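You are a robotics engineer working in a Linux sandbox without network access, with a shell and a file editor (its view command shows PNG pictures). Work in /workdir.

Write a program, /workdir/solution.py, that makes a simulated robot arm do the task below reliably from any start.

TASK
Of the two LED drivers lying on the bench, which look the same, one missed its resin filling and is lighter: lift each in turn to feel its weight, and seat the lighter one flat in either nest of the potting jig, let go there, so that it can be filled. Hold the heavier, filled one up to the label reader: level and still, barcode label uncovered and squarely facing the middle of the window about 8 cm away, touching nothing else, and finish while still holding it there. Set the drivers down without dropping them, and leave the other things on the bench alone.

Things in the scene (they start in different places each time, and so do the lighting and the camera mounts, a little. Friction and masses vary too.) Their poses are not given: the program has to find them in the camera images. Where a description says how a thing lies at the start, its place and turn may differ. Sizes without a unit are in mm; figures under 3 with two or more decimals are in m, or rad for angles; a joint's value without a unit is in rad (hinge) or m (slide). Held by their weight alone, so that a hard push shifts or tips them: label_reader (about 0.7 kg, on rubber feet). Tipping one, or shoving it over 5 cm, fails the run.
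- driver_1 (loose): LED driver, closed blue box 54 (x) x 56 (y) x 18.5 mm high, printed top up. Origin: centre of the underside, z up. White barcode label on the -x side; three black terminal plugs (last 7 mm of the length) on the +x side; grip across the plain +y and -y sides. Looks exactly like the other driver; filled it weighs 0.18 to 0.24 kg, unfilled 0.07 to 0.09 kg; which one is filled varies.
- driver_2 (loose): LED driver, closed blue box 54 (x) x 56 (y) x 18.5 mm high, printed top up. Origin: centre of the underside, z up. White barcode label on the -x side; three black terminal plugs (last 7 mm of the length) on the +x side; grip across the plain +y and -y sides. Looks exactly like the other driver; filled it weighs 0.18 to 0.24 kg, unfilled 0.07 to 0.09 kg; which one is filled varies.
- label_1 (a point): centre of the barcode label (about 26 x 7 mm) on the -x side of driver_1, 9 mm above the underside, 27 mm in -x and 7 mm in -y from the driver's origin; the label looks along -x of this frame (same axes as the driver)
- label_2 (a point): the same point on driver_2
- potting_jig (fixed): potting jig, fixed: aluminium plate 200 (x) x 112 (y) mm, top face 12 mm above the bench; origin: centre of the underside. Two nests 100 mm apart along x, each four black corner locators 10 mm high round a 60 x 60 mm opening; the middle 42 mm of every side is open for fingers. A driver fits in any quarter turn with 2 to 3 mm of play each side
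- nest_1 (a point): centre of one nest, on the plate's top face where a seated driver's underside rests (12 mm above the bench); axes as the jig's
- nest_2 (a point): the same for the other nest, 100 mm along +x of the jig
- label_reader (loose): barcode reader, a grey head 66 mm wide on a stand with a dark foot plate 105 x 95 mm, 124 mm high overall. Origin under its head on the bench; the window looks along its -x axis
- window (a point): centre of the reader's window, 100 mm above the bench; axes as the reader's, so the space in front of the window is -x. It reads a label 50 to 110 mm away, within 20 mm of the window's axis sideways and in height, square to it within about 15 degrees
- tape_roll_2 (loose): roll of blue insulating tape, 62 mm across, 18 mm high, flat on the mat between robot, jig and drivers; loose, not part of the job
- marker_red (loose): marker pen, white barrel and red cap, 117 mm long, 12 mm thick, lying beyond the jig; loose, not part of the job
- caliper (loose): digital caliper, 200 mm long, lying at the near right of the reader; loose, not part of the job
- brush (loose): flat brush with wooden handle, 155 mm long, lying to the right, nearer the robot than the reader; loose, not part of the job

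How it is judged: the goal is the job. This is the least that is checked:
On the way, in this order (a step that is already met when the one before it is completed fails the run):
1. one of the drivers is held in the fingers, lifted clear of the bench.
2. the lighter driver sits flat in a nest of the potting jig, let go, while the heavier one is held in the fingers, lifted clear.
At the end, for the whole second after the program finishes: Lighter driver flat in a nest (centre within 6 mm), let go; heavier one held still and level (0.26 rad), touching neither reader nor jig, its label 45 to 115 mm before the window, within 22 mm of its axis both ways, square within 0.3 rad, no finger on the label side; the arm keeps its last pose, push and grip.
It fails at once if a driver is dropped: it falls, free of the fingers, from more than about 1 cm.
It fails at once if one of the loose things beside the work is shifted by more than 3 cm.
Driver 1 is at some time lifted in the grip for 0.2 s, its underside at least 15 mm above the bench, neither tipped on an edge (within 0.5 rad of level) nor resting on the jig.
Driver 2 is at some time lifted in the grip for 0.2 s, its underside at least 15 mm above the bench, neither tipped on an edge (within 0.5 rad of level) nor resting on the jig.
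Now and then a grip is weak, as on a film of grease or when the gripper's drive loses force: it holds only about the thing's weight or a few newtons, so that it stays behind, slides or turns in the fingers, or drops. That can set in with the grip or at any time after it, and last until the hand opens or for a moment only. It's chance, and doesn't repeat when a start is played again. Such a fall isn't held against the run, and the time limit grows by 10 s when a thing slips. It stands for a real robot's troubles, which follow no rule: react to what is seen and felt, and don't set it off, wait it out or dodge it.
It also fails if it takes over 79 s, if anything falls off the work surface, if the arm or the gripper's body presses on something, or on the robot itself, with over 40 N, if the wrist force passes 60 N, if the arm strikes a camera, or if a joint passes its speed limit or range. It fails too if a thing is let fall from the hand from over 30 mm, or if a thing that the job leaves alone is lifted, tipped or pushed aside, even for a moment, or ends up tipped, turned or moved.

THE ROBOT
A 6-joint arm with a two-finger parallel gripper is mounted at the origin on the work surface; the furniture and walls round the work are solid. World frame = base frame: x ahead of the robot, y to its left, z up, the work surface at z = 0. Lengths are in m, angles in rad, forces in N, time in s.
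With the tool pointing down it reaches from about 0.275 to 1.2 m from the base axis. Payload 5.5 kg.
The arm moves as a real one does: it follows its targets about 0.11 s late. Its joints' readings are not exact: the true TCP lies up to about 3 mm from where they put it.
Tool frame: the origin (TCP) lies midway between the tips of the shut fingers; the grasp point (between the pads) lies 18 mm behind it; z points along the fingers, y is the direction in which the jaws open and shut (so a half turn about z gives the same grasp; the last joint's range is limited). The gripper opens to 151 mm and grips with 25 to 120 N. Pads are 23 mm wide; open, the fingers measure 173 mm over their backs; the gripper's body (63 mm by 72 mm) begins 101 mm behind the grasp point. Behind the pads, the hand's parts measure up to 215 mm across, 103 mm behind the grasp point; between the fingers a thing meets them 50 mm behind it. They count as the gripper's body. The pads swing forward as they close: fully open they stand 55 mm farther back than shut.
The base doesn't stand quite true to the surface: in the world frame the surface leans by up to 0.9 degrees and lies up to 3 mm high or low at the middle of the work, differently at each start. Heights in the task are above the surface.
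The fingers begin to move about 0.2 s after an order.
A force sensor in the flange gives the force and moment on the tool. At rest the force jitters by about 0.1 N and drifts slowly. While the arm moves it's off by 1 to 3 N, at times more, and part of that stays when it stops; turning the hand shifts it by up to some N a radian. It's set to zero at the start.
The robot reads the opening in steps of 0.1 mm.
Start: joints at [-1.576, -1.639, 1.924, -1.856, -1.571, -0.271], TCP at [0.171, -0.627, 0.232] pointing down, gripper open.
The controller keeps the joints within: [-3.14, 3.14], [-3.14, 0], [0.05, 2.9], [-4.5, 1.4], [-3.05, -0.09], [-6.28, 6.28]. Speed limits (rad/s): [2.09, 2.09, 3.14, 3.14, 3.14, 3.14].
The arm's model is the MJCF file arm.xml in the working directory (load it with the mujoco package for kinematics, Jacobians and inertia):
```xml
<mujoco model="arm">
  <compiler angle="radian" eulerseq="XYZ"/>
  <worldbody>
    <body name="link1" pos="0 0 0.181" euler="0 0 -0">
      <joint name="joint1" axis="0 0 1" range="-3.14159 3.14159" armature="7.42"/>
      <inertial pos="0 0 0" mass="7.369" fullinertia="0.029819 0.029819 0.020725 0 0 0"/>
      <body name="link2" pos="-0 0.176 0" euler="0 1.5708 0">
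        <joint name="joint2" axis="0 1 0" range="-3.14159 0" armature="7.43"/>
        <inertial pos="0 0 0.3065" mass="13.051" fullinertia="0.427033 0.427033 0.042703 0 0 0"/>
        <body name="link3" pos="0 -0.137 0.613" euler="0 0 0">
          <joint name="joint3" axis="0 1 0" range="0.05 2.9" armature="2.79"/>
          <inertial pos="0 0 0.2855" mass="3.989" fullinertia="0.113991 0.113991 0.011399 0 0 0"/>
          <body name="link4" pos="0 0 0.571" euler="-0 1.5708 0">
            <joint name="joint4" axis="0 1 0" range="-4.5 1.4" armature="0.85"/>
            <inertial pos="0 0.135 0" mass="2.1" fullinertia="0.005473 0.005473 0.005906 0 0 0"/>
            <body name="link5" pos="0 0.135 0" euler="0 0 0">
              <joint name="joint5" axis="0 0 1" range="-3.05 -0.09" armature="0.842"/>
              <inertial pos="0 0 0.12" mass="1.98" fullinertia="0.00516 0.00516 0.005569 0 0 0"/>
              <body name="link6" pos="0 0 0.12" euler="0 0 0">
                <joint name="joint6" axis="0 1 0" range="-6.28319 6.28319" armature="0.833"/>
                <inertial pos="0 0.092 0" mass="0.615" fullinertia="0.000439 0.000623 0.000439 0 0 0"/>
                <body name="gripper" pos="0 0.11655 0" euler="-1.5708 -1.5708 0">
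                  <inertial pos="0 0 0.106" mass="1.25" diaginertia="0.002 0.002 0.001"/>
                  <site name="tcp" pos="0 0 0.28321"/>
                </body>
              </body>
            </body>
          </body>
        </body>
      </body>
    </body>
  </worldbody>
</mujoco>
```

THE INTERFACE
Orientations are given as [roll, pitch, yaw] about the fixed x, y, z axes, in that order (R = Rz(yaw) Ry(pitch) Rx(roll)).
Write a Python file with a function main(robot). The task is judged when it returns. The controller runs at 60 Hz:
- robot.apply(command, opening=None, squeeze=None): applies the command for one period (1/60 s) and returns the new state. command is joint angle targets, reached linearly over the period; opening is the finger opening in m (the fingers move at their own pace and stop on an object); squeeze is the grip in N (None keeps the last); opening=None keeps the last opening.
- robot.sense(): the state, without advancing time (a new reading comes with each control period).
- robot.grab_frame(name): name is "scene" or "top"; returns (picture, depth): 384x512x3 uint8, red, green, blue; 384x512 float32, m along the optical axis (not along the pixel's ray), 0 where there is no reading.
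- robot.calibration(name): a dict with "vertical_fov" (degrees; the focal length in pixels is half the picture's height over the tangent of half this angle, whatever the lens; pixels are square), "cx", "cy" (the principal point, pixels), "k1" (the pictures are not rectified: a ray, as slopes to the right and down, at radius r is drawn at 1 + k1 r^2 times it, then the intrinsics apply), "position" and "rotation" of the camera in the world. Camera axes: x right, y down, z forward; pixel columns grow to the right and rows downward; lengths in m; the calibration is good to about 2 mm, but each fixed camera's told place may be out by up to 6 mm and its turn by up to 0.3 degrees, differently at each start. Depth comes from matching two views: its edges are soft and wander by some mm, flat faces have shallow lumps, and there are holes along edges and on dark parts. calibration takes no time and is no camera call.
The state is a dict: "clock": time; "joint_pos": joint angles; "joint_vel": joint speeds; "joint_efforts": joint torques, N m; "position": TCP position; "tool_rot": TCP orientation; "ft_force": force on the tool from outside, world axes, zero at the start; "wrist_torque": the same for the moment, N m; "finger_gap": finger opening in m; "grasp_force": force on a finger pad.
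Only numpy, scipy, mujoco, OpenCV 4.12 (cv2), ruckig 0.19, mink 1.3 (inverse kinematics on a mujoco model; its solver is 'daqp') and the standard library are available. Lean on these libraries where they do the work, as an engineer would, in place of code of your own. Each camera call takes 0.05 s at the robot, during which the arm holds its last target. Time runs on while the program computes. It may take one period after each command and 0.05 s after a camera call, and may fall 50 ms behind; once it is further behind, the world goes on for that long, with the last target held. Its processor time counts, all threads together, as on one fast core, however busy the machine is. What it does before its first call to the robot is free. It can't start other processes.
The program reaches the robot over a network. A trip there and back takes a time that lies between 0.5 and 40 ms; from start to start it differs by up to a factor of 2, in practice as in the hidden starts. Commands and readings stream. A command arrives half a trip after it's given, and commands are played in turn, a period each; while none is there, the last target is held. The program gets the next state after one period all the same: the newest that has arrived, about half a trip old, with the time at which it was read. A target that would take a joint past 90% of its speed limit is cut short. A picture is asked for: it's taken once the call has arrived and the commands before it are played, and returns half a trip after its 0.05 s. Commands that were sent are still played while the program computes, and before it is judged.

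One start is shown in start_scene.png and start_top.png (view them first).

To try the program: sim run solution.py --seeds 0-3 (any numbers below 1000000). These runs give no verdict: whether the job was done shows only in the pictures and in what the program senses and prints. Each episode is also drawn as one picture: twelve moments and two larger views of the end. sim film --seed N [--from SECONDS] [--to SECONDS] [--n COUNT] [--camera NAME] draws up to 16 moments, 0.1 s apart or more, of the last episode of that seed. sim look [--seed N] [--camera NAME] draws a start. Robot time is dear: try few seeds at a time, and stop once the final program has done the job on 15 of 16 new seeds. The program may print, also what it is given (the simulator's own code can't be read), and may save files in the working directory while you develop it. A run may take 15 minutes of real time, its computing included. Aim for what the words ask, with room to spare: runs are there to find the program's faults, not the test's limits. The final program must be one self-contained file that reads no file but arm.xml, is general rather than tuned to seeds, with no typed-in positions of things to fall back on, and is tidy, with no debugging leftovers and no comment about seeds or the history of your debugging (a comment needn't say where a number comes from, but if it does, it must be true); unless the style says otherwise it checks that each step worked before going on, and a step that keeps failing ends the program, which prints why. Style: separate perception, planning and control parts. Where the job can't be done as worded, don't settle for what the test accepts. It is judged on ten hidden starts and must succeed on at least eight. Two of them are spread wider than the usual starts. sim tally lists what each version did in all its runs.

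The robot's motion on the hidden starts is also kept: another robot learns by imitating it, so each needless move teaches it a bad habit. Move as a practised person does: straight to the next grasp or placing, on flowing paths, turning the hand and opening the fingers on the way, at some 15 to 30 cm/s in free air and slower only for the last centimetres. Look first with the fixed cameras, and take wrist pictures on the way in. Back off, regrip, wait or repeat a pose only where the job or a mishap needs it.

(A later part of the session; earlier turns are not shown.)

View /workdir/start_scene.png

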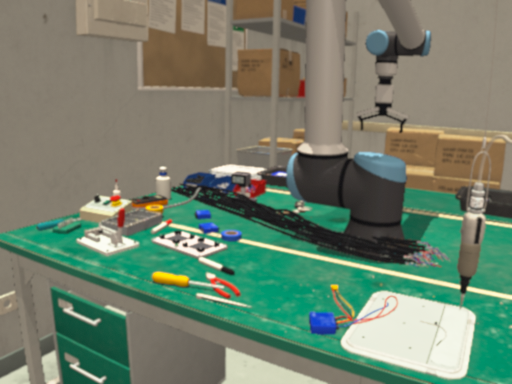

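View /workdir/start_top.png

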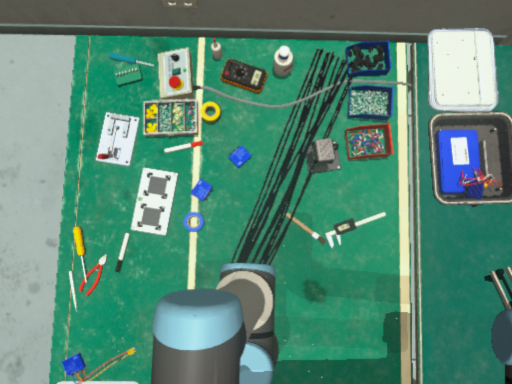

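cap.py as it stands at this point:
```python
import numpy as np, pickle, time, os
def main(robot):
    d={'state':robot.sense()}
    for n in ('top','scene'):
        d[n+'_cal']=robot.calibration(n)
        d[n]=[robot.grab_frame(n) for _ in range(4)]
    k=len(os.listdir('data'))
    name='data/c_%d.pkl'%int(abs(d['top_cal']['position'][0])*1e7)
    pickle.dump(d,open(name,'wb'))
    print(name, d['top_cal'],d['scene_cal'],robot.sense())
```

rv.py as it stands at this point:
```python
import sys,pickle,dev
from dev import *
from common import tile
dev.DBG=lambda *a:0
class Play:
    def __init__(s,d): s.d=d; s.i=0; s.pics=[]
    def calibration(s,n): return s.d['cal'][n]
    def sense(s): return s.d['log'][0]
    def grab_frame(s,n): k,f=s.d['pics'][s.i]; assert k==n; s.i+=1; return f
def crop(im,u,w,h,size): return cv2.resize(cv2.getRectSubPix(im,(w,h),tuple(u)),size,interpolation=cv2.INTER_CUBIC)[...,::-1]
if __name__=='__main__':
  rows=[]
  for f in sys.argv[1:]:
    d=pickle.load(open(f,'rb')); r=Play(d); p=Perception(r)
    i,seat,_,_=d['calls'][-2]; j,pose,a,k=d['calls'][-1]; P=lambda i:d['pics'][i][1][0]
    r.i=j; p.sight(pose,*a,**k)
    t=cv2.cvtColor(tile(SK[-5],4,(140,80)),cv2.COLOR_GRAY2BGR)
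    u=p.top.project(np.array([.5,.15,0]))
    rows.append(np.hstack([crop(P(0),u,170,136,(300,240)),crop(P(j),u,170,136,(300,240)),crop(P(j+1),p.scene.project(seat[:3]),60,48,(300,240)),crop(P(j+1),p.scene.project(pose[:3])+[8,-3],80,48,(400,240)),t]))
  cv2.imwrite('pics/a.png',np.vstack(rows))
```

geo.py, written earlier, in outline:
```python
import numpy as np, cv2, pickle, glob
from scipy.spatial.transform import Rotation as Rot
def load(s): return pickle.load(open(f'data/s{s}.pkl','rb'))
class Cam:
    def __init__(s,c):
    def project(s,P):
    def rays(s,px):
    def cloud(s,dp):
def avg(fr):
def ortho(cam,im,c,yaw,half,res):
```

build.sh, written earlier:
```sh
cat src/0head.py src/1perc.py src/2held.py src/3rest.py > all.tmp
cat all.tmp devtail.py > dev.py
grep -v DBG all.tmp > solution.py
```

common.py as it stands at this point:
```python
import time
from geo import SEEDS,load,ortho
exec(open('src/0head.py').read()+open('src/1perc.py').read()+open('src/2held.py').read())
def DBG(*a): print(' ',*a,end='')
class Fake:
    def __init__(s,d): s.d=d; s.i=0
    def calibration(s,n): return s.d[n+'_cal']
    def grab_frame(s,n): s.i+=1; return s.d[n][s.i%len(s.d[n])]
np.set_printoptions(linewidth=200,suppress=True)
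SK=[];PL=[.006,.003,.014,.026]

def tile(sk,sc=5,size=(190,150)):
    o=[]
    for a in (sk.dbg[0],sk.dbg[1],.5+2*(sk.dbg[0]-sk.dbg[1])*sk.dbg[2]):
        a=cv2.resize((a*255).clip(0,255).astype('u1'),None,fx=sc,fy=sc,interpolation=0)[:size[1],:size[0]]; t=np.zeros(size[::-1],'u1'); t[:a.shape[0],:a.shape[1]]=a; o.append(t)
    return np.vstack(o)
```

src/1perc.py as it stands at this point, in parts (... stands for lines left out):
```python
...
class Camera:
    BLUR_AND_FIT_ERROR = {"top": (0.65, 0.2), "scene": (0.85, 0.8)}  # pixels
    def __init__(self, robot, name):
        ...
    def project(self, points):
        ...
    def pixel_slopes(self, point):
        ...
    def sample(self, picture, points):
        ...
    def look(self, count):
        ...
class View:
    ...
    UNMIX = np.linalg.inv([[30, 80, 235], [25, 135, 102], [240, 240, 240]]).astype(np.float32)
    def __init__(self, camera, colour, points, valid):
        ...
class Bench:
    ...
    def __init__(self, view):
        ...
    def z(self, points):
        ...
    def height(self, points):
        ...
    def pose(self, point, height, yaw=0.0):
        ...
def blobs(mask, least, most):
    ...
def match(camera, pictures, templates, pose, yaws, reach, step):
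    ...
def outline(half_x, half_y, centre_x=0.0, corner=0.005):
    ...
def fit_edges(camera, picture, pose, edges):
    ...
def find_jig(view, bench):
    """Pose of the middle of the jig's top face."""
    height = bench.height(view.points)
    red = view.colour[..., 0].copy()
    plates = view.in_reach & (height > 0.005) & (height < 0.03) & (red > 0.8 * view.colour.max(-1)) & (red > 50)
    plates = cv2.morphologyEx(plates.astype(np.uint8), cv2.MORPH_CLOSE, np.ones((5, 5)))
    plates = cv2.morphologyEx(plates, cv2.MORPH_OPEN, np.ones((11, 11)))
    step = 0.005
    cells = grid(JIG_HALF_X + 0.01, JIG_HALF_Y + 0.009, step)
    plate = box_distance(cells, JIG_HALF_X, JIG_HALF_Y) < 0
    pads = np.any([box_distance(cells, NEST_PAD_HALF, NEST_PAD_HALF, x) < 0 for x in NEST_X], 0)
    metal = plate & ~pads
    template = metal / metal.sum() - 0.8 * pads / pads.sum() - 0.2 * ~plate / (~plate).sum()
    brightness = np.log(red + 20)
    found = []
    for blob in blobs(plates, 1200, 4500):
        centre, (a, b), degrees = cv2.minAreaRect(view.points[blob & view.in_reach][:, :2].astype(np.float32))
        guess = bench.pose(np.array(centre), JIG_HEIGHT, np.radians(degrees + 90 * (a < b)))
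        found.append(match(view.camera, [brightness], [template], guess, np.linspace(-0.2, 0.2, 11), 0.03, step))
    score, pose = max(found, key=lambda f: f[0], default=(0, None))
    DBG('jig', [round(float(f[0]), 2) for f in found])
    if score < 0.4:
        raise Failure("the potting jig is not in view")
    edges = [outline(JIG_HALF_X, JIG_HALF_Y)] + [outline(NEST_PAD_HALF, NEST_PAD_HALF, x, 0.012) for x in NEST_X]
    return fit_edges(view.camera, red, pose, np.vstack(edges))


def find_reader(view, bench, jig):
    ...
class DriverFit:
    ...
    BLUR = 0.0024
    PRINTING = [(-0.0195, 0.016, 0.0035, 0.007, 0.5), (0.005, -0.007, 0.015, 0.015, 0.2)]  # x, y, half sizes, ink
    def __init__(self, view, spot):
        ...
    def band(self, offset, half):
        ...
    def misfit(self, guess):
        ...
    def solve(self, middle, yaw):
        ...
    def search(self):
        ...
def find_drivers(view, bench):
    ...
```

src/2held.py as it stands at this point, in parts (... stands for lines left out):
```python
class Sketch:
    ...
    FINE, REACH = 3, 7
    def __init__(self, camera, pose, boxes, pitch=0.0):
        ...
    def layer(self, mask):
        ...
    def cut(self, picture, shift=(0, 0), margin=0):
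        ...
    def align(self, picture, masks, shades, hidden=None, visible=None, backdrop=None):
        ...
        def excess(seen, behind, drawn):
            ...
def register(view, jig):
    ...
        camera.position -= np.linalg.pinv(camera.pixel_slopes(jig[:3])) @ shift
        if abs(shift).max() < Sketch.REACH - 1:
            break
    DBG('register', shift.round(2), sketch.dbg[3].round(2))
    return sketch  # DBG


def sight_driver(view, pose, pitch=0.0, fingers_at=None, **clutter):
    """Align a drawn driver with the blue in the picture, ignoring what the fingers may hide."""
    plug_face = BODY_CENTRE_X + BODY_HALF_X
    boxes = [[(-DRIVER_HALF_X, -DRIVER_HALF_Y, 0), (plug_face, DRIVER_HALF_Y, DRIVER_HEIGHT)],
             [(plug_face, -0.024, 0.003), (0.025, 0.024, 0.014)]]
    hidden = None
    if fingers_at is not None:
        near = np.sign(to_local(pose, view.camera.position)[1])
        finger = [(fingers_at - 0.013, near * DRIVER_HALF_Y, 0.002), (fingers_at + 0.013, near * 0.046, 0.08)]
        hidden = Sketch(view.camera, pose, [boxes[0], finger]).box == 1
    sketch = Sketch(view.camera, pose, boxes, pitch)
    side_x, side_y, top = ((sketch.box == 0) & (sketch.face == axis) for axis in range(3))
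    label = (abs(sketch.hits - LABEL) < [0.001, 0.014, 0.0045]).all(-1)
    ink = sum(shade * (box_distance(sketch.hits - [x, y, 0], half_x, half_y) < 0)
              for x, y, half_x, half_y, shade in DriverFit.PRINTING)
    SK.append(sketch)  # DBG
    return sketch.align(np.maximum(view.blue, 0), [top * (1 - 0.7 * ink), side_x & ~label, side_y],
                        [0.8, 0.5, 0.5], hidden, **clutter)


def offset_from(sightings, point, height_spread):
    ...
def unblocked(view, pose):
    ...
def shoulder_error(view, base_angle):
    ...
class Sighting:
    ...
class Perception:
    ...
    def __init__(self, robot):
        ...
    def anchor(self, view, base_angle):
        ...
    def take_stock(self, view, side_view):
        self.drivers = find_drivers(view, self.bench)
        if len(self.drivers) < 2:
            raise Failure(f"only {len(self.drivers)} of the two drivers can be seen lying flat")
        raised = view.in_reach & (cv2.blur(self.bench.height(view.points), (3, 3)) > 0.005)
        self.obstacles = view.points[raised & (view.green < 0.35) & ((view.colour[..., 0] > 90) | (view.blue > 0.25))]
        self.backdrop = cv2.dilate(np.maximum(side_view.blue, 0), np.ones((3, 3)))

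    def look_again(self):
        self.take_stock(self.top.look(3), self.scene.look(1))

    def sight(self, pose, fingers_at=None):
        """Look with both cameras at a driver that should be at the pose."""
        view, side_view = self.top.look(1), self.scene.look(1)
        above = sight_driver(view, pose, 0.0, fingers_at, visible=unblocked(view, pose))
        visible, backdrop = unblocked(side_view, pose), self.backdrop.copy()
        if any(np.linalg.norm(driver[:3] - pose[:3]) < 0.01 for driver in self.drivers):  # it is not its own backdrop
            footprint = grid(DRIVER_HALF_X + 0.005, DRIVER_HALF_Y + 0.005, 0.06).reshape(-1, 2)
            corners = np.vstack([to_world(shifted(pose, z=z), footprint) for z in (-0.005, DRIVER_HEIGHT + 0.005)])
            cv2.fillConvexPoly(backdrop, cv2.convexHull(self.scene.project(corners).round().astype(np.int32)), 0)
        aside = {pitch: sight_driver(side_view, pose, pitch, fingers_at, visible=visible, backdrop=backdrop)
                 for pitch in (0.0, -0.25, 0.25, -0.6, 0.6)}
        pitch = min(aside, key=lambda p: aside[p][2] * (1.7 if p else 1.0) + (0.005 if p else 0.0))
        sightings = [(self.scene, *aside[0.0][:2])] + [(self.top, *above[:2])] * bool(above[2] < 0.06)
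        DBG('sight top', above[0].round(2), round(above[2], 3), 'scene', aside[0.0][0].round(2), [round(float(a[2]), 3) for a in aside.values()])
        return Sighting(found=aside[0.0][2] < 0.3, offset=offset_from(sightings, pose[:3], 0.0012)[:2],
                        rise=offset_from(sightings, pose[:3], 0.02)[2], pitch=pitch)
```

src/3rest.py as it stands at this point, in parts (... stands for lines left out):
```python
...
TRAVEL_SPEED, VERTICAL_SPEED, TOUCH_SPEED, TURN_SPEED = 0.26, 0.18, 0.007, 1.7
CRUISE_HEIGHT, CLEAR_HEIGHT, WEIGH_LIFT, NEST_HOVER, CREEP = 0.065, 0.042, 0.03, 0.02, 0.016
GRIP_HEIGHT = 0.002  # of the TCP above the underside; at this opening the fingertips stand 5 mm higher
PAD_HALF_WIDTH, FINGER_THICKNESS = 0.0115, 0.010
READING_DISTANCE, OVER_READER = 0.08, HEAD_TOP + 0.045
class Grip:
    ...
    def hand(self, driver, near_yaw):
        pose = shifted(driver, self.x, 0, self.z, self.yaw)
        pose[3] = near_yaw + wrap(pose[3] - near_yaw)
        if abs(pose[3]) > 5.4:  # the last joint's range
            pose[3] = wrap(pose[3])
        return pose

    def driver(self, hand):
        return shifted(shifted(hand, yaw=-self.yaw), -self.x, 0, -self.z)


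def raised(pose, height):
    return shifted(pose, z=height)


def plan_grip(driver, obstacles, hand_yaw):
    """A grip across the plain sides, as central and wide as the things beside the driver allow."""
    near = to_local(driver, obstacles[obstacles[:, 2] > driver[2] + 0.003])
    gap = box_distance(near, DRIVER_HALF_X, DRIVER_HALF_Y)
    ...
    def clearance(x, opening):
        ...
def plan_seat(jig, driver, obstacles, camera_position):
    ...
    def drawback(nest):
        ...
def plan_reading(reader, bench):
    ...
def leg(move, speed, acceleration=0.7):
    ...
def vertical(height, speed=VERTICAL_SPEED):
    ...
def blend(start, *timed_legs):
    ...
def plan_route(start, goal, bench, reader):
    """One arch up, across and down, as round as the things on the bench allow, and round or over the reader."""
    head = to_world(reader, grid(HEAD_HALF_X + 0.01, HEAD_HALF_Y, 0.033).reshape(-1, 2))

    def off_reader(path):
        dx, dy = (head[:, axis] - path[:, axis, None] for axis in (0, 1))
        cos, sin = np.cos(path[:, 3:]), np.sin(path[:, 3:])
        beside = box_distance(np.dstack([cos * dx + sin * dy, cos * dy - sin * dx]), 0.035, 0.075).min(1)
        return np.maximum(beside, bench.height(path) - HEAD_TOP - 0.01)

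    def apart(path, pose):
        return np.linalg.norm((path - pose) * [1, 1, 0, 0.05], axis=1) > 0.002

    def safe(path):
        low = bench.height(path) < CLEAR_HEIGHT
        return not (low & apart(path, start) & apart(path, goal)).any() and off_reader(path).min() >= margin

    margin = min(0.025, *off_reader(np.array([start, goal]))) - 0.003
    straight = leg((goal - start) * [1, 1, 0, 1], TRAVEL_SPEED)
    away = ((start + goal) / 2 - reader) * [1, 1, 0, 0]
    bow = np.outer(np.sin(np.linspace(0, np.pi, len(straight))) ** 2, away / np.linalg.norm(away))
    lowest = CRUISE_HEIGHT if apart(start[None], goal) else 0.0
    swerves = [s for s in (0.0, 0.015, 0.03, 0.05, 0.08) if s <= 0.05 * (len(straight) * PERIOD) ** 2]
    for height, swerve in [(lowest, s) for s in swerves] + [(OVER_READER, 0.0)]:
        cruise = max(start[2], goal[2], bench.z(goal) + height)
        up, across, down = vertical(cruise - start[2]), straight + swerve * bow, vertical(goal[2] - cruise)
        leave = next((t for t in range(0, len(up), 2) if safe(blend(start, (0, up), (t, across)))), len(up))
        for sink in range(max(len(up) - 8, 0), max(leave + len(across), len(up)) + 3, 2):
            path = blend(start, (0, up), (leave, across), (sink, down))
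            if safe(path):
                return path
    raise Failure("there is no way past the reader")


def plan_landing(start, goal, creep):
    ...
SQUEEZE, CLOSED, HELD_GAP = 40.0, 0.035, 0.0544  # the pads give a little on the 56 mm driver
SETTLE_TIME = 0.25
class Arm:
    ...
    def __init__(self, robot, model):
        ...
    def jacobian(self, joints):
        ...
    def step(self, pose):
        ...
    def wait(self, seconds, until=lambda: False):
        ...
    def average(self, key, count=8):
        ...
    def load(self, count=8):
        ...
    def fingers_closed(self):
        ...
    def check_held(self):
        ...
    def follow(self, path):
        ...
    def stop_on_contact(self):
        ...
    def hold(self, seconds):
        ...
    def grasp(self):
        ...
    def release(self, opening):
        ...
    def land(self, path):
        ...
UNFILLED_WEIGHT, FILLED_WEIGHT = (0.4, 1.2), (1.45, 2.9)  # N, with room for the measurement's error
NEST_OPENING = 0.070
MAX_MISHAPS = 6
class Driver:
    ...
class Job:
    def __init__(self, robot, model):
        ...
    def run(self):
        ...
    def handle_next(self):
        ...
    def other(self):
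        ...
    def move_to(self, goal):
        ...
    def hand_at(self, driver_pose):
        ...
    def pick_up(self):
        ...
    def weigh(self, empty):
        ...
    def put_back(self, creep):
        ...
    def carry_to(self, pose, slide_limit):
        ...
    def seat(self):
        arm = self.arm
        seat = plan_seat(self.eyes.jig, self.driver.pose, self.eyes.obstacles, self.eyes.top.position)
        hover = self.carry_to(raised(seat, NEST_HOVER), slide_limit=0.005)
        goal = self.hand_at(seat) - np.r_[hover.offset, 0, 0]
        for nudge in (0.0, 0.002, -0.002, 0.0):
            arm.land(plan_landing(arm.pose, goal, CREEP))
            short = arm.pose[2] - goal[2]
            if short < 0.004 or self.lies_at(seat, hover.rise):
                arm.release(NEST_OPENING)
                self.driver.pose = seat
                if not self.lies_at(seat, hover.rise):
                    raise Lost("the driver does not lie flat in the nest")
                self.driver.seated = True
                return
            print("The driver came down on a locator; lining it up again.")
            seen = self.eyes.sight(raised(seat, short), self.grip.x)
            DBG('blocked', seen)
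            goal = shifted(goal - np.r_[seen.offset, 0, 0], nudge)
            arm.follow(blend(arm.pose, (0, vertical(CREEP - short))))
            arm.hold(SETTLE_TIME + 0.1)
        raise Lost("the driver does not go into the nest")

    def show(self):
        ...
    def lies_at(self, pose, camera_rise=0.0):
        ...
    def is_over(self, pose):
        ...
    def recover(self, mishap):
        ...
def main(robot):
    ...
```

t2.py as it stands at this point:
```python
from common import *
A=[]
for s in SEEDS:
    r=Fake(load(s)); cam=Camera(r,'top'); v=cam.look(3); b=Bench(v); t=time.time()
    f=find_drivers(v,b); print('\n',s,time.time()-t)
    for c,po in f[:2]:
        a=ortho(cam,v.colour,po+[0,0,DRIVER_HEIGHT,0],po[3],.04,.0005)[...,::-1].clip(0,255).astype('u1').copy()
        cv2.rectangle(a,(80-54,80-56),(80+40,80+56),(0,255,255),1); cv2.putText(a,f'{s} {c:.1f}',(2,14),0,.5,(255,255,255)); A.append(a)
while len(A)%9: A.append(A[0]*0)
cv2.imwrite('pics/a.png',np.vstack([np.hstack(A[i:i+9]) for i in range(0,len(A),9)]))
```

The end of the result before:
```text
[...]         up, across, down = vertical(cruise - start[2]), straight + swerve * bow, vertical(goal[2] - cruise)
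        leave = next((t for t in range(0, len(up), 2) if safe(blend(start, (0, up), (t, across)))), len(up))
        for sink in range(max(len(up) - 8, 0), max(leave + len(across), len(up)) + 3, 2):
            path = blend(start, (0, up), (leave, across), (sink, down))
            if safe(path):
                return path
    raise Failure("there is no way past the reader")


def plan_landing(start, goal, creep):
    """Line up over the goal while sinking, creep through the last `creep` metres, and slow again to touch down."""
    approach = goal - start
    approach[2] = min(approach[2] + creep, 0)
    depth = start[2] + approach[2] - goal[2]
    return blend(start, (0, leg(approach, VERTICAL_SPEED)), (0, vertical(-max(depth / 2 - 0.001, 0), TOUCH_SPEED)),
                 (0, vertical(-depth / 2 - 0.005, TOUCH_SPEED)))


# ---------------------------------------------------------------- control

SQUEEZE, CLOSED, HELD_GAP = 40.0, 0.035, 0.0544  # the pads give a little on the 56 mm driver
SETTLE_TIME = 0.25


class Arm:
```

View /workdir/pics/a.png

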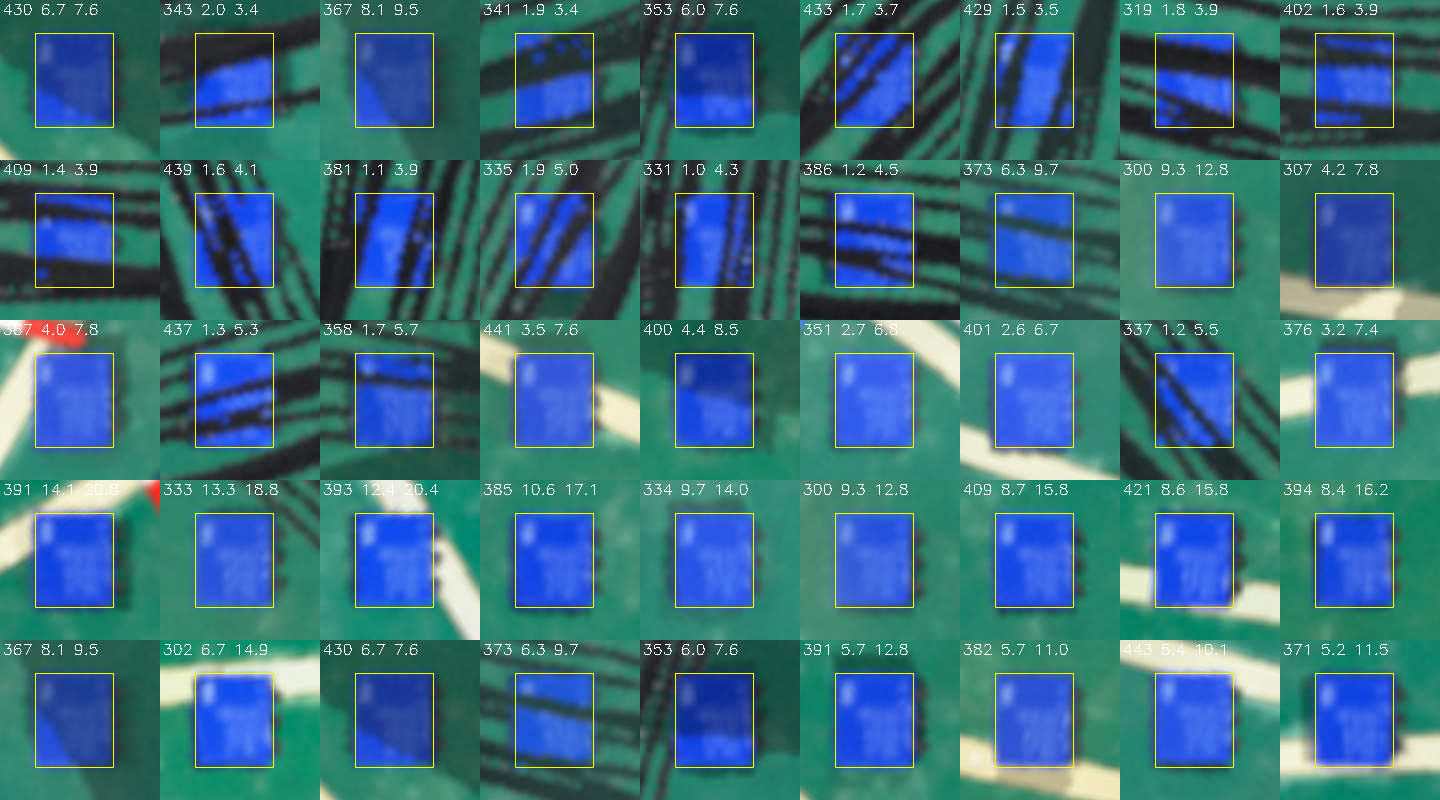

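```bash
cd /workdir; python - <<'E'
def sub(s,a,b):
    assert a in s,a
    return s.replace(a,b)
s=open('src/1perc.py').read()
s=sub(s,"score < 0.4:","score < 0.33:"); s=sub(s,"cost > 35","cost > 30")
open('src/1perc.py','w').write(s)
s=open('src/2held.py').read()
s=sub(s,"pitch=0.0, fingers_at=None, **clutter","pitch, fingers_at, **clutter")
a=s.index("    hidden = None\n"); b=s.index("    sketch = Sketch(view.camera, pose, boxes, pitch)")
s=s[:a]+''.join(l[4:]+'\n' for l in s[a:b].splitlines()[2:])+s[b:]
a=s.index("    def sight(self"); b=s.index("        aside = {")
s=s[:a]+'''    def backdrop_of(self, pose):
        """The blue that other things put in the side view; a driver still at its place is wiped from it."""
        backdrop = self.backdrop.copy()
        if any(np.linalg.norm(driver[:3] - pose[:3]) < 0.01 for driver in self.drivers):
            footprint = grid(DRIVER_HALF_X + 0.005, DRIVER_HALF_Y + 0.005, 0.06).reshape(-1, 2)
            corners = np.vstack([to_world(shifted(pose, z=z), footprint) for z in (-0.005, DRIVER_HEIGHT + 0.005)])
            cv2.fillConvexPoly(backdrop, cv2.convexHull(self.scene.project(corners).round().astype(np.int32)), 0)
        return backdrop

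    def sight(self, pose, fingers_at):
        """Look with both cameras at a driver that should be at the pose, with the fingers at this x on it."""
        view, side_view = self.top.look(1), self.scene.look(1)
        above = sight_driver(view, pose, 0.0, fingers_at, visible=unblocked(view, pose))
        visible, backdrop = unblocked(side_view, pose), self.backdrop_of(pose)
'''+s[b:]
s=sub(s,"raised = view.in_reach","proud = view.in_reach"); s=sub(s,"points[raised &","points[proud &")
open('src/2held.py','w').write(s)
s=open('src/3rest.py').read()
a=s.index("\n    def driver(self, hand)"); b=s.index("\n\ndef raised")
s=s[:a]+s[b:]
s=sub(s,"    margin = min(0.025,","    if off_reader(goal[None])[0] < -0.02:\n        raise Failure(\"the hand would strike the reader there\")\n    margin = min(0.025,")
s=sub(s,"if apart(start[None], goal) else","if apart(start[None], goal)[0] else")
s=sub(s,"slide_limit=0.005","slide_limit=0.006")
open('src/3rest.py','w').write(s)
E
sh build.sh; cat dev.py > inj.py; cat >> inj.py <<'E'
_c=Job.carry_to; _s=Arm.step; ST={'goal':None,'n':0,'done':set()}
def carry_to(self,pose,slide_limit):
    if slide_limit not in ST['done']: ST['done'].add(slide_limit); ST['goal']=pose
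    return _c(self,pose,slide_limit)
def step(self,pose):
    if ST['goal'] is not None and pose[2]>.05 and np.linalg.norm(pose[:2]-ST['goal'][:2])<.075: ST['goal']=None; ST['n']=9
    o=self.opening
    if ST['n']: ST['n']-=1; self.opening=.06
    _s(self,pose); self.opening=o
Job.carry_to=carry_to; Arm.step=step
E
F='shoulder|register|reader \[|^[0-9]+ run|printed|sight top'
sim run inj.py --seeds 120-121| grep -Ev "$F" | sed -E 's/np.float64//; s/Sighting//; s/(rise=\(-?0\.[0-9]{4})[0-9]*/\1/; s/\(forces.*limit\)//'
```

```text
seed 120: ran (56.53 s, 1.01 s of it while the program computed)
  peaks : {'wrist_N': 14.0, 'joint_speed': 0.54}
    driver 1.7 [ 0.6329 -0.0368 -0.002  -2.6132] -0.0015
    driver 2.1 [ 0.5207  0.0645 -0.0025 -2.5025] -0.0013
    grip -0.002 0.08 0.007
    grasped 5.4167 0.05429 42.37613525571902 [ 0.7 -1.7  6.6]
    Weighed a driver: 0.190 kg.
    land -3.14 0.0004
    grip -0.002 0.08 0.007
    grasped 10.6833 0.054412 41.66935251441013 [ 0.4 -1.4  7.7]
    Mishap: the driver is slipping in the fingers.
    land -0.14 -0.0028
    lies (found=np.True_, offset=array([ 0.0002, -0.0002]), rise=(-0.0004), pitch=0.0)
    grip -0.002 0.08 0.007
    grasped 14.6583 0.05429 42.586127668619156 [ 0.9 -1.1  4.9]
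    Weighed a driver: 0.075 kg.
    Mishap: the driver is slipping in the fingers.
    Mishap: the driver slipped out of the fingers.
    driver 3.8 [ 0.3923  0.2231  0.013  -1.4484] 0.0166
    driver 1.7 [ 0.6329 -0.0368 -0.002  -2.6137] -0.0024
    grip -0.006 0.08 0.007
    grasped 24.9083 0.054655999999999996 41.05123335466487 [-0.   0.6  4.8]
    carried 26.1583 (found=np.True_, offset=array([ 0.0006, -0.0003]), rise=(0.0012), pitch=-0.25)
    Mishap: the driver has slid or turned in the fingers.
    land -3.32 0.0032
    driver 1.7 [ 0.6328 -0.0368 -0.002  -2.6132] -0.002
    driver 2.0 [ 0.5205  0.064  -0.0025 -2.4888] -0.0008
    grip -0.002 0.08 0.007
    grasped 37.7417 0.054412 41.716865650270734 [ 0.3 -0.9  7.4]
    carried 39.625 (found=np.True_, offset=array([ 0.0005, -0.0015]), rise=(-0.0031), pitch=0.0)
    land -4.29 0.002
    lies (found=np.True_, offset=array([-0.0003, -0.0002]), rise=(-0.0006), pitch=0.0)
    grip -0.002 0.08 0.007
    grasped 44.8917 0.05429 42.16560526431749 [ 0.7 -1.1  6.7]
    Mishap: the driver is slipping in the fingers.
    Mishap: the driver slipped out of the fingers.
    driver 6.8 [ 0.3873  0.2317  0.0087 -1.5125] 0.0124
    driver 1.6 [ 0.6352 -0.0353 -0.002  -3.0682] -0.0015
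    grip -0.002 0.08 0.007
    grasped 52.9333 0.05429 42.85521468957086 [ 0.7 -1.1  5.8]
    carried 54.8333 (found=np.True_, offset=array([0.0009, 0.001 ]), rise=(-0.0015), pitch=0.0)
    Done: the lighter driver is in the jig and the heavier one is before the reader.
    runs/r22082.pkl 55.125
seed 121: ran (49.59 s, 0.82 s of it while the program computed)
  peaks : {'wrist_N': 11.71, 'joint_speed': 0.37}
    driver 1.8 [ 0.6595 -0.0609  0.0003 -0.0482] -0.0
    driver 1.7 [ 0.59    0.0824  0.0004 -3.1074] 0.0009
    grip -0.002 0.08 0.007
    grasped 4.9333 0.05429 43.46352159976959 [ 0.5 -1.6  4.2]
    Weighed a driver: 0.088 kg.
    Mishap: the driver is slipping in the fingers.
    Mishap: the driver slipped out of the fingers.
    driver 1.7 [ 0.59    0.0824  0.0004 -3.1077] -0.0005
    driver 4.1 [0.3999 0.2768 0.0204 1.4462] 0.0199
    grip -0.002 0.08 0.007
    grasped 16.6833 0.055022 40.599637905907 [2.6 1.  5.6]
    carried 17.9167 (found=np.True_, offset=array([0.0002, 0.0004]), rise=(-0.0028), pitch=0.25)
    Mishap: the driver has slid or turned in the fingers.
    land -3.56 0.0062
    driver 1.8 [ 0.6589 -0.0608  0.0003 -0.0931] -0.0003
    driver 1.7 [ 0.59    0.0824  0.0004 -3.1074] -0.0002
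    grip -0.002 0.08 0.007
    grasped 30.3333 0.054412 42.729128301143646 [ 1.  -1.3  5.2]
    carried 33.0333 (found=np.True_, offset=array([ 0.0003, -0.0005]), rise=(-0.0025), pitch=0.0)
    land -2.94 0.002
    lies (found=np.True_, offset=array([0.0007, 0.0004]), rise=(-0.0006), pitch=0.0)
    grip -0.002 0.08 0.007
    grasped 38.025 0.054412 43.15994158387184 [ 1.5 -1.1  6.1]
    Weighed a driver: 0.212 kg.
    Mishap: the driver is slipping in the fingers.
    Mishap: the driver slipped out of the fingers.
    driver 1.7 [ 0.4648 -0.1389  0.0002  1.8071] 0.0005
    driver 5.1 [0.3962 0.2856 0.014  1.4271] 0.0135
    grip -0.002 0.08 0.007
    grasped 46.8417 0.05429 42.63081595301628 [ 0.2 -0.3  6.4]
    carried 47.8917 (found=np.True_, offset=array([0.0005, 0.0012]), rise=(-0.0044), pitch=0.0)
    Done: the lighter driver is in the jig and the heavier one is before the reader.
    runs/r6288.pkl 48.2
seed 120 drawn, picture: /workdir/pics/film_43_120.png
seed 121 drawn, picture: /workdir/pics/film_43_121.png
```

```bash
cd /workdir; grep -nE 'dbg|SK|seed|pickle' solution.py; awk 'length>120' solution.py; wc -l solution.py; for r in 1000-1007 1008-1015; do sim run solution.py --seeds $r; done > final.txt; grep -Ev 'printed|drawn' final.txt | sed -E 's/\(forces.*limit\)//; s/Done:.*/Done/' | tr -d '\n' | sed 's/seed /\nseed /g; s/  */ /g; s/Weighed a driver://g'
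python - <<'E'
import re,cv2,numpy as np
fs=re.findall(r'picture: (\S+)',open('final.txt').read()); T=[]
for f in fs:
    im=cv2.imread(f); b=cv2.convertScaleAbs(im[675:],alpha=1.6)
    t=np.hstack([cv2.resize(b[110:330,130:430],(409,300),interpolation=cv2.INTER_CUBIC),cv2.resize(b[180:300,800:950],(375,300),interpolation=cv2.INTER_CUBIC)]); cv2.putText(t,f[-8:-4],(3,18),0,.6,(0,255,255),2); T.append(t)
for k in(0,1): cv2.imwrite(f'pics/f{k}.png',np.vstack([np.hstack(T[8*k+i:8*k+i+2]) for i in range(0,8,2)]))
E
```

View /workdir/pics/f0.png

View /workdir/pics/f1.png

```text
973 solution.py

seed 1000: ran (20.52 s, 0.33 s of it while the program computed) peaks : {'wrist_N': 13.58, 'joint_speed': 0.53} Mishap: the driver is slipping in the fingers.  0.079 kg.  0.196 kg. Done
seed 1001: ran (17.48 s, 0.33 s of it while the program computed) peaks : {'wrist_N': 10.97, 'joint_speed': 0.67}  0.084 kg.  0.226 kg. Done
seed 1002: ran (31.49 s, 0.5 s of it while the program computed) peaks : {'wrist_N': 15.95, 'joint_speed': 0.59} Mishap: the driver is slipping in the fingers.  0.203 kg.  0.084 kg. Done
seed 1003: ran (17.12 s, 0.36 s of it while the program computed) peaks : {'wrist_N': 10.76, 'joint_speed': 0.66}  0.074 kg.  0.218 kg. Done
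seed 1004: ran (17.18 s, 0.37 s of it while the program computed) peaks : {'wrist_N': 12.55, 'joint_speed': 0.62}  0.079 kg.  0.209 kg. Done
seed 1005: ran (22.13 s, 0.41 s of it while the program computed) peaks : {'wrist_N': 13.18, 'joint_speed': 0.59}  0.209 kg.  0.081 kg. Done
seed 1006: ran (18.27 s, 0.36 s of it while the program computed) peaks : {'wrist_N': 11.41, 'joint_speed': 0.61}  0.076 kg.  0.213 kg. Done
seed 1007: ran (17.35 s, 0.39 s of it while the program computed) peaks : {'wrist_N': 14.82, 'joint_speed': 0.69}  0.085 kg.  0.236 kg. Done8 run
seed 1008: ran (21.97 s, 0.37 s of it while the program computed) peaks : {'wrist_N': 14.4, 'joint_speed': 0.5}  0.195 kg.  0.088 kg. Done
seed 1009: ran (27.11 s, 0.5 s of it while the program computed) peaks : {'wrist_N': 19.11, 'joint_speed': 0.31} Mishap: the driver is slipping in the fingers. Mishap: the driver is slipping in the fingers.  0.080 kg.  0.210 kg. Done
seed 1010: ran (17.08 s, 0.36 s of it while the program computed) peaks : {'wrist_N': 12.57, 'joint_speed': 0.54}  0.092 kg.  0.213 kg. Done
seed 1011: ran (22.64 s, 0.44 s of it while the program computed) peaks : {'wrist_N': 12.03, 'joint_speed': 0.47}  0.207 kg.  0.080 kg. Done
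seed 1012: ran (34.95 s, 0.4 s of it while the program computed) peaks : {'wrist_N': 14.22, 'joint_speed': 0.53} Mishap: the driver is slipping in the fingers.  0.197 kg.  0.091 kg. Mishap: the driver is slipping in the fingers. Done
seed 1013: ran (26.22 s, 0.29 s of it while the program computed) peaks : {'wrist_N': 13.87, 'joint_speed': 0.44}  0.195 kg.  0.081 kg. Mishap: the driver is slipping in the fingers. Done
seed 1014: ran (18.02 s, 0.33 s of it while the program computed) peaks : {'wrist_N': 13.53, 'joint_speed': 0.44}  0.086 kg.  0.204 kg. Done
seed 1015: ran (22.47 s, 0.29 s of it while the program computed) peaks : {'wrist_N': 12.52, 'joint_speed': 0.62}  0.223 kg.  0.075 kg. Done8 run
```

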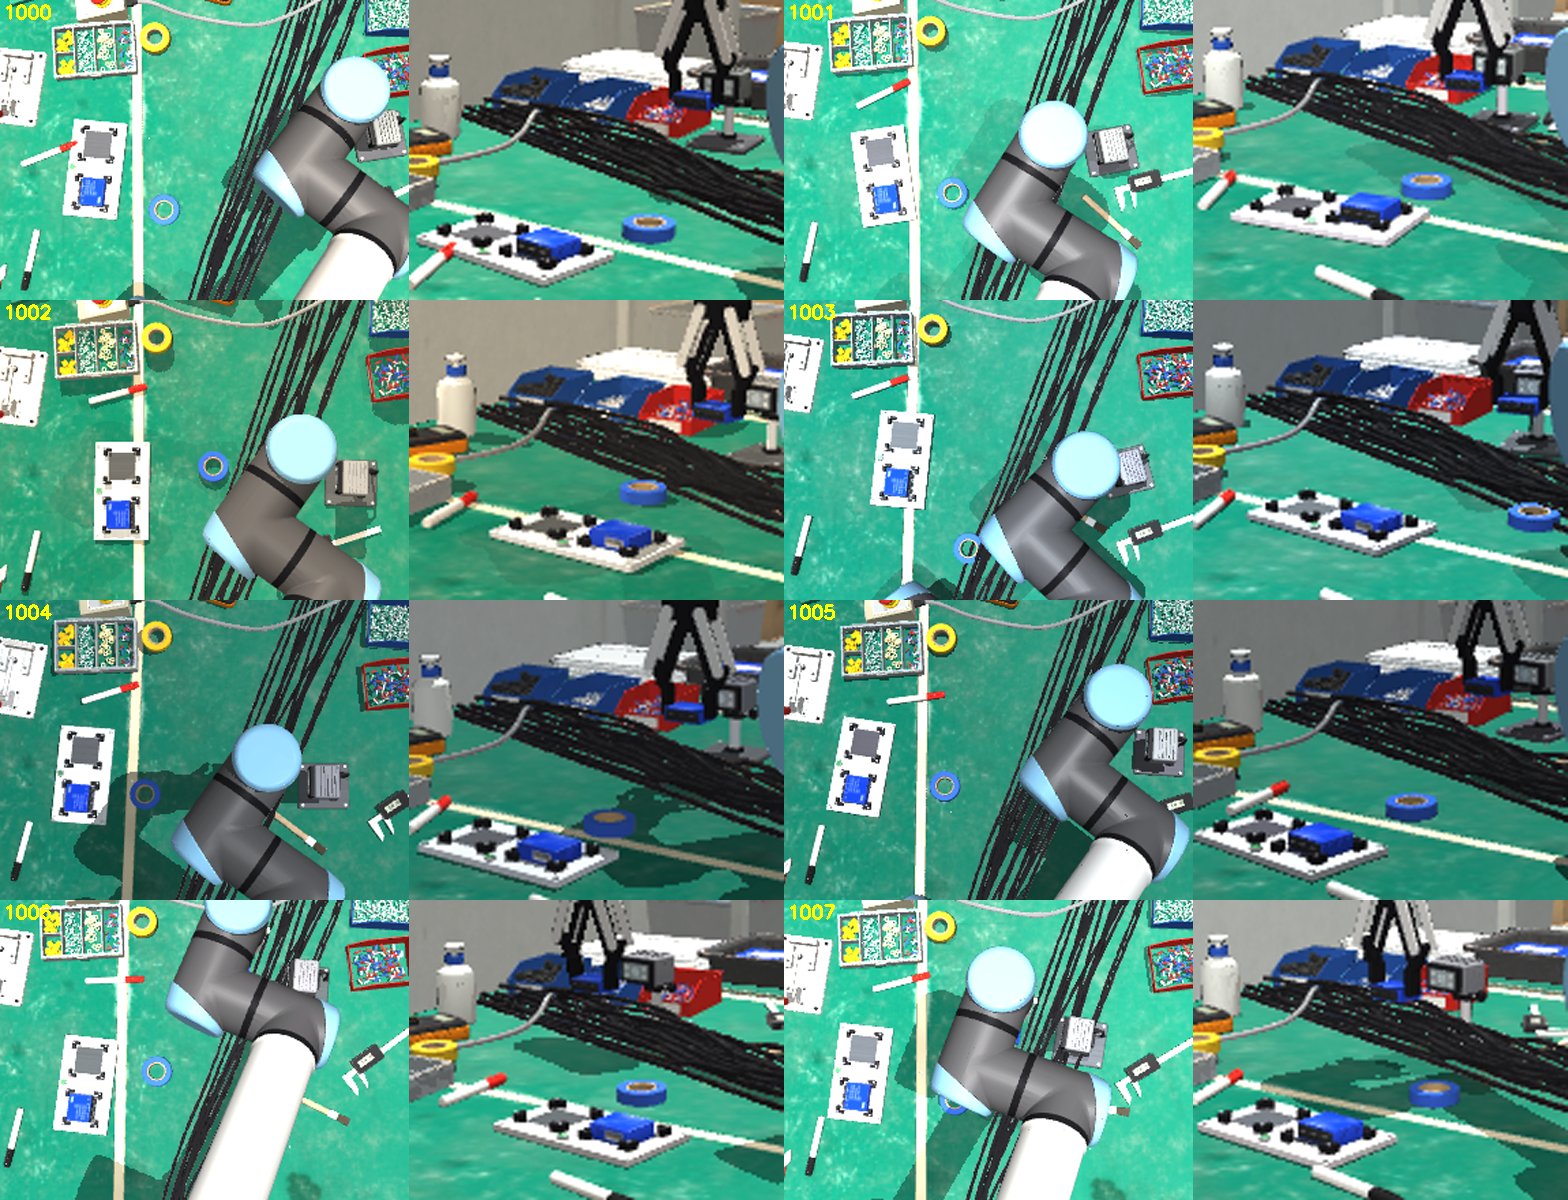

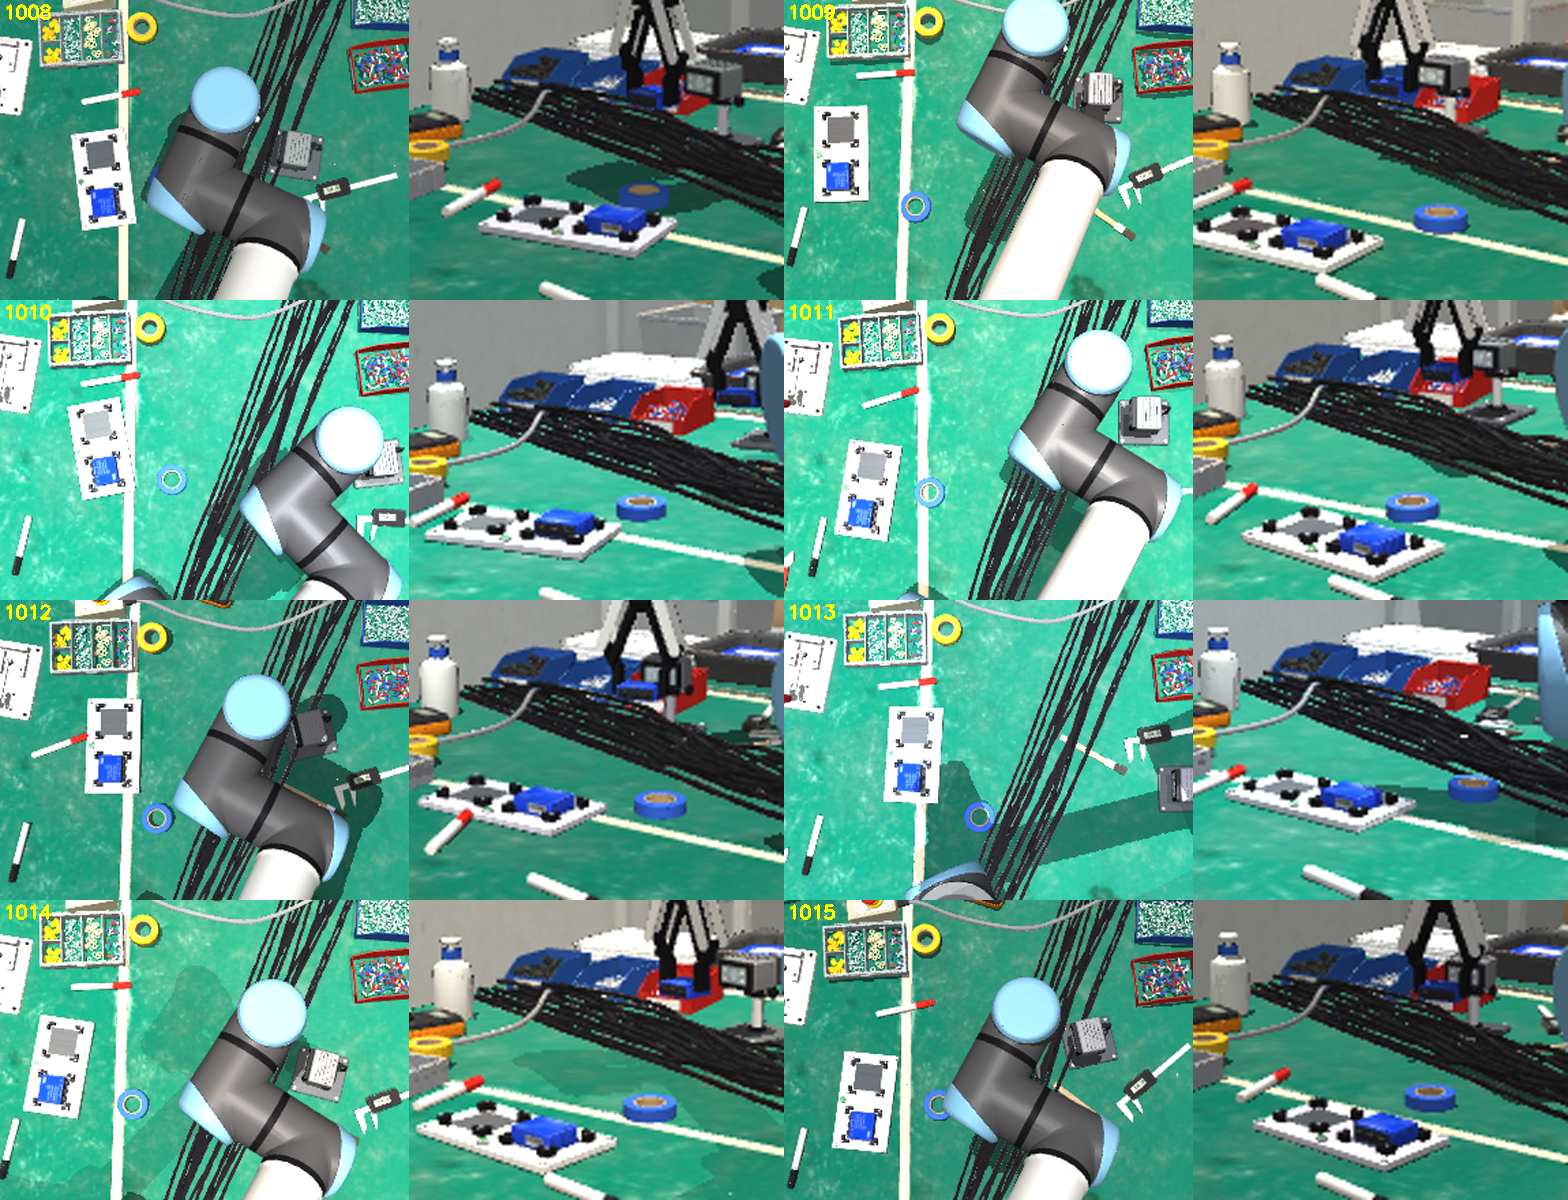

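```bash
cd /workdir; for s in 1013 1010 19 22; do sim run cap.py --seeds $s >/dev/null; mv data/c_*.pkl data/s$s.pkl; done
cat > t13.py <<'E'
from rv import *
from geo import SEEDS,load,ortho
from common import Fake
import glob,re
V=[(s,Camera(Fake(load(s)),'top').look(3)) for s in SEEDS]+[(f[5:-4],Camera(Play(pickle.load(open(f,'rb'))),'top').look(3)) for f in glob.glob('runs/*')]
T=[]
for s,v in V:
    b=Bench(v); j=find_jig(v,b); p=find_reader(v,b,j); ok=np.sin(p[3])<0
    if not ok: p[3]+=np.pi
    h=np.where(v.in_reach,b.height(v.points),0); top=raised(p,HEAD_TOP)
    P=v.points[(h>.055)&(h<.14)]; o=[]
    for side in(0,np.pi):
        x,y=to_local(shifted(p,yaw=side),P).T; k=(x>0)&(x<.07)
        o.append(x[k&(y>0)&(y<.026)].max()-x[k&(y<-.004)&(y>-.026)].max())
    x,y=to_local(p,v.points[abs(h-HEAD_TOP)<.012]).T; k=(abs(x)<.05)&(abs(y)<.028)
    print(s,ok,p.round(2),(np.array(o)*1e3).round(1),round(x[k].mean()*1e3,1),(to_local(p,j)/np.linalg.norm(to_local(p,j)))[0].round(2))
    if s in(1013,1010,19,22): T.append(np.vstack([ortho(v.camera,v.colour,top,p[3],.075,.0006)[...,::-1].clip(0,255).astype('u1')[:250,:250],cv2.applyColorMap((ortho(v.camera,h,top,p[3],.075,.0006)/.135*255).clip(0,255).astype('u1'),cv2.COLORMAP_TURBO)[:250,:250]]))
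f=[f for f in re.findall(r'picture: (\S+)',open('final.txt').read()) if '1013' in f][0]
cv2.imwrite('pics/a.png',np.hstack([cv2.resize(cv2.imread(f)[675:,:600],(666,500))]+T))
E
python t13.py
```

View /workdir/pics/a.png

```text
0 True [ 0.51 -0.32  0.   -1.46] [16.2  0.6] -7.3 -0.99
1 True [ 0.56 -0.12 -0.   -1.62] [18.1 -0.8] -2.2 -0.89
2 True [ 0.54 -0.16  0.01 -1.82] [18.6  1.9] -2.6 -0.87
4 True [ 0.55 -0.11  0.   -1.59] [12.7  0.3] -2.5 -0.99
6 True [ 0.52 -0.14  0.   -1.81] [17.4  1.3] -1.5 -0.85
7 True [ 0.58 -0.19  0.   -1.4 ] [13.6 -0.6] -4.5 -1.0
9 True [ 0.6  -0.2  -0.   -1.63] [17.1 -1.2] -4.4 -0.98
11 True [ 0.48 -0.18  0.   -1.79] [20.3 -0. ] -3.0 -0.97
14 True [ 0.47 -0.17  0.   -1.57] [17.5  0.8] -2.7 -1.0
16 True [ 0.52 -0.19  0.01 -1.38] [18.4 -0.1] -3.2 -1.0
17 True [ 0.44 -0.22  0.   -1.52] [21.   1.1] -6.0 -1.0
18 True [ 0.46 -0.16  0.   -1.52] [17.6 -0.5] -3.3 -1.0
19 True [ 0.4  -0.33 -0.01 -1.56] [13.8  0.8] -7.9 -1.0
20 True [ 0.48 -0.22  0.01 -1.3 ] [19.5  0.5] -4.5 -1.0
21 True [ 0.53 -0.22  0.01 -1.64] [24.4  0.4] -4.7 -0.98
22 True [ 0.44 -0.29  0.01 -1.39] [20.1  1.9] -7.1 -0.99
23 True [ 0.59 -0.19  0.01 -1.73] [11.2  0.4] -2.3 -0.87
24 True [ 0.51 -0.24  0.   -1.73] [20.7 -0.6] -5.4 -0.94
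25 True [ 0.48 -0.16 -0.   -1.41] [16.2  0.7] -3.0 -0.98
1010 True [ 0.45 -0.33  0.   -1.47] [16.6  1. ] -7.5 -0.99
1013 False [ 0.41 -0.35  0.    4.74] [13.8  0.6] -10.3 -0.99
r16196 True [ 0.49 -0.18  0.   -1.81] [15.7 -0.4] -4.1 -0.93
r65324 True [ 0.63 -0.16  0.   -1.31] [11.1 -0.5] -4.1 -0.98
r22082 True [ 0.61 -0.19 -0.   -1.64] [20.1  0.6] -4.4 -0.9
r98520 True [ 0.59 -0.15 -0.   -1.55] [14.3  2.1] -3.1 -0.97
r41358 True [ 0.5  -0.16  0.01 -1.57] [15.8 -1.2] -2.8 -1.0
r82950 True [ 0.48 -0.26  0.   -1.61] [13.9 -0.5] -6.0 -1.0
r65743 True [ 0.62 -0.19 -0.   -1.32] [18.8  2.3] -3.9 -1.0
r56207 True [ 0.44 -0.22  0.   -1.52] [21.3  0.9] -5.9 -1.0
r93764 True [ 0.45 -0.25  0.   -1.7 ] [11.8 -0. ] -5.7 -0.99
r95419 True [ 0.54 -0.16 -0.   -1.32] [16.7  0.2] -3.4 -0.99
r87120 True [ 0.65 -0.11  0.01 -1.53] [15.1 -0.9] -2.8 -0.93
r6288 True [ 0.45 -0.26  0.   -1.56] [11.4 -1.5] -5.1 -1.0
r35701 True [ 0.44 -0.25  0.   -1.51] [14.1  1.3] -5.1 -0.98
r6151 True [ 0.52 -0.15  0.   -1.46] [20.4 -0.7] -2.1 -0.98
r30525 True [ 0.39 -0.29  0.   -1.65] [19.2  1.3] -7.0 -1.0
r36966 True [ 0.58 -0.13  0.01 -1.51] [17.7  0.8] -3.6 -0.93
r80078 True [ 0.53 -0.2   0.   -1.76] [9.5 0.8] -2.8 -0.89
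```

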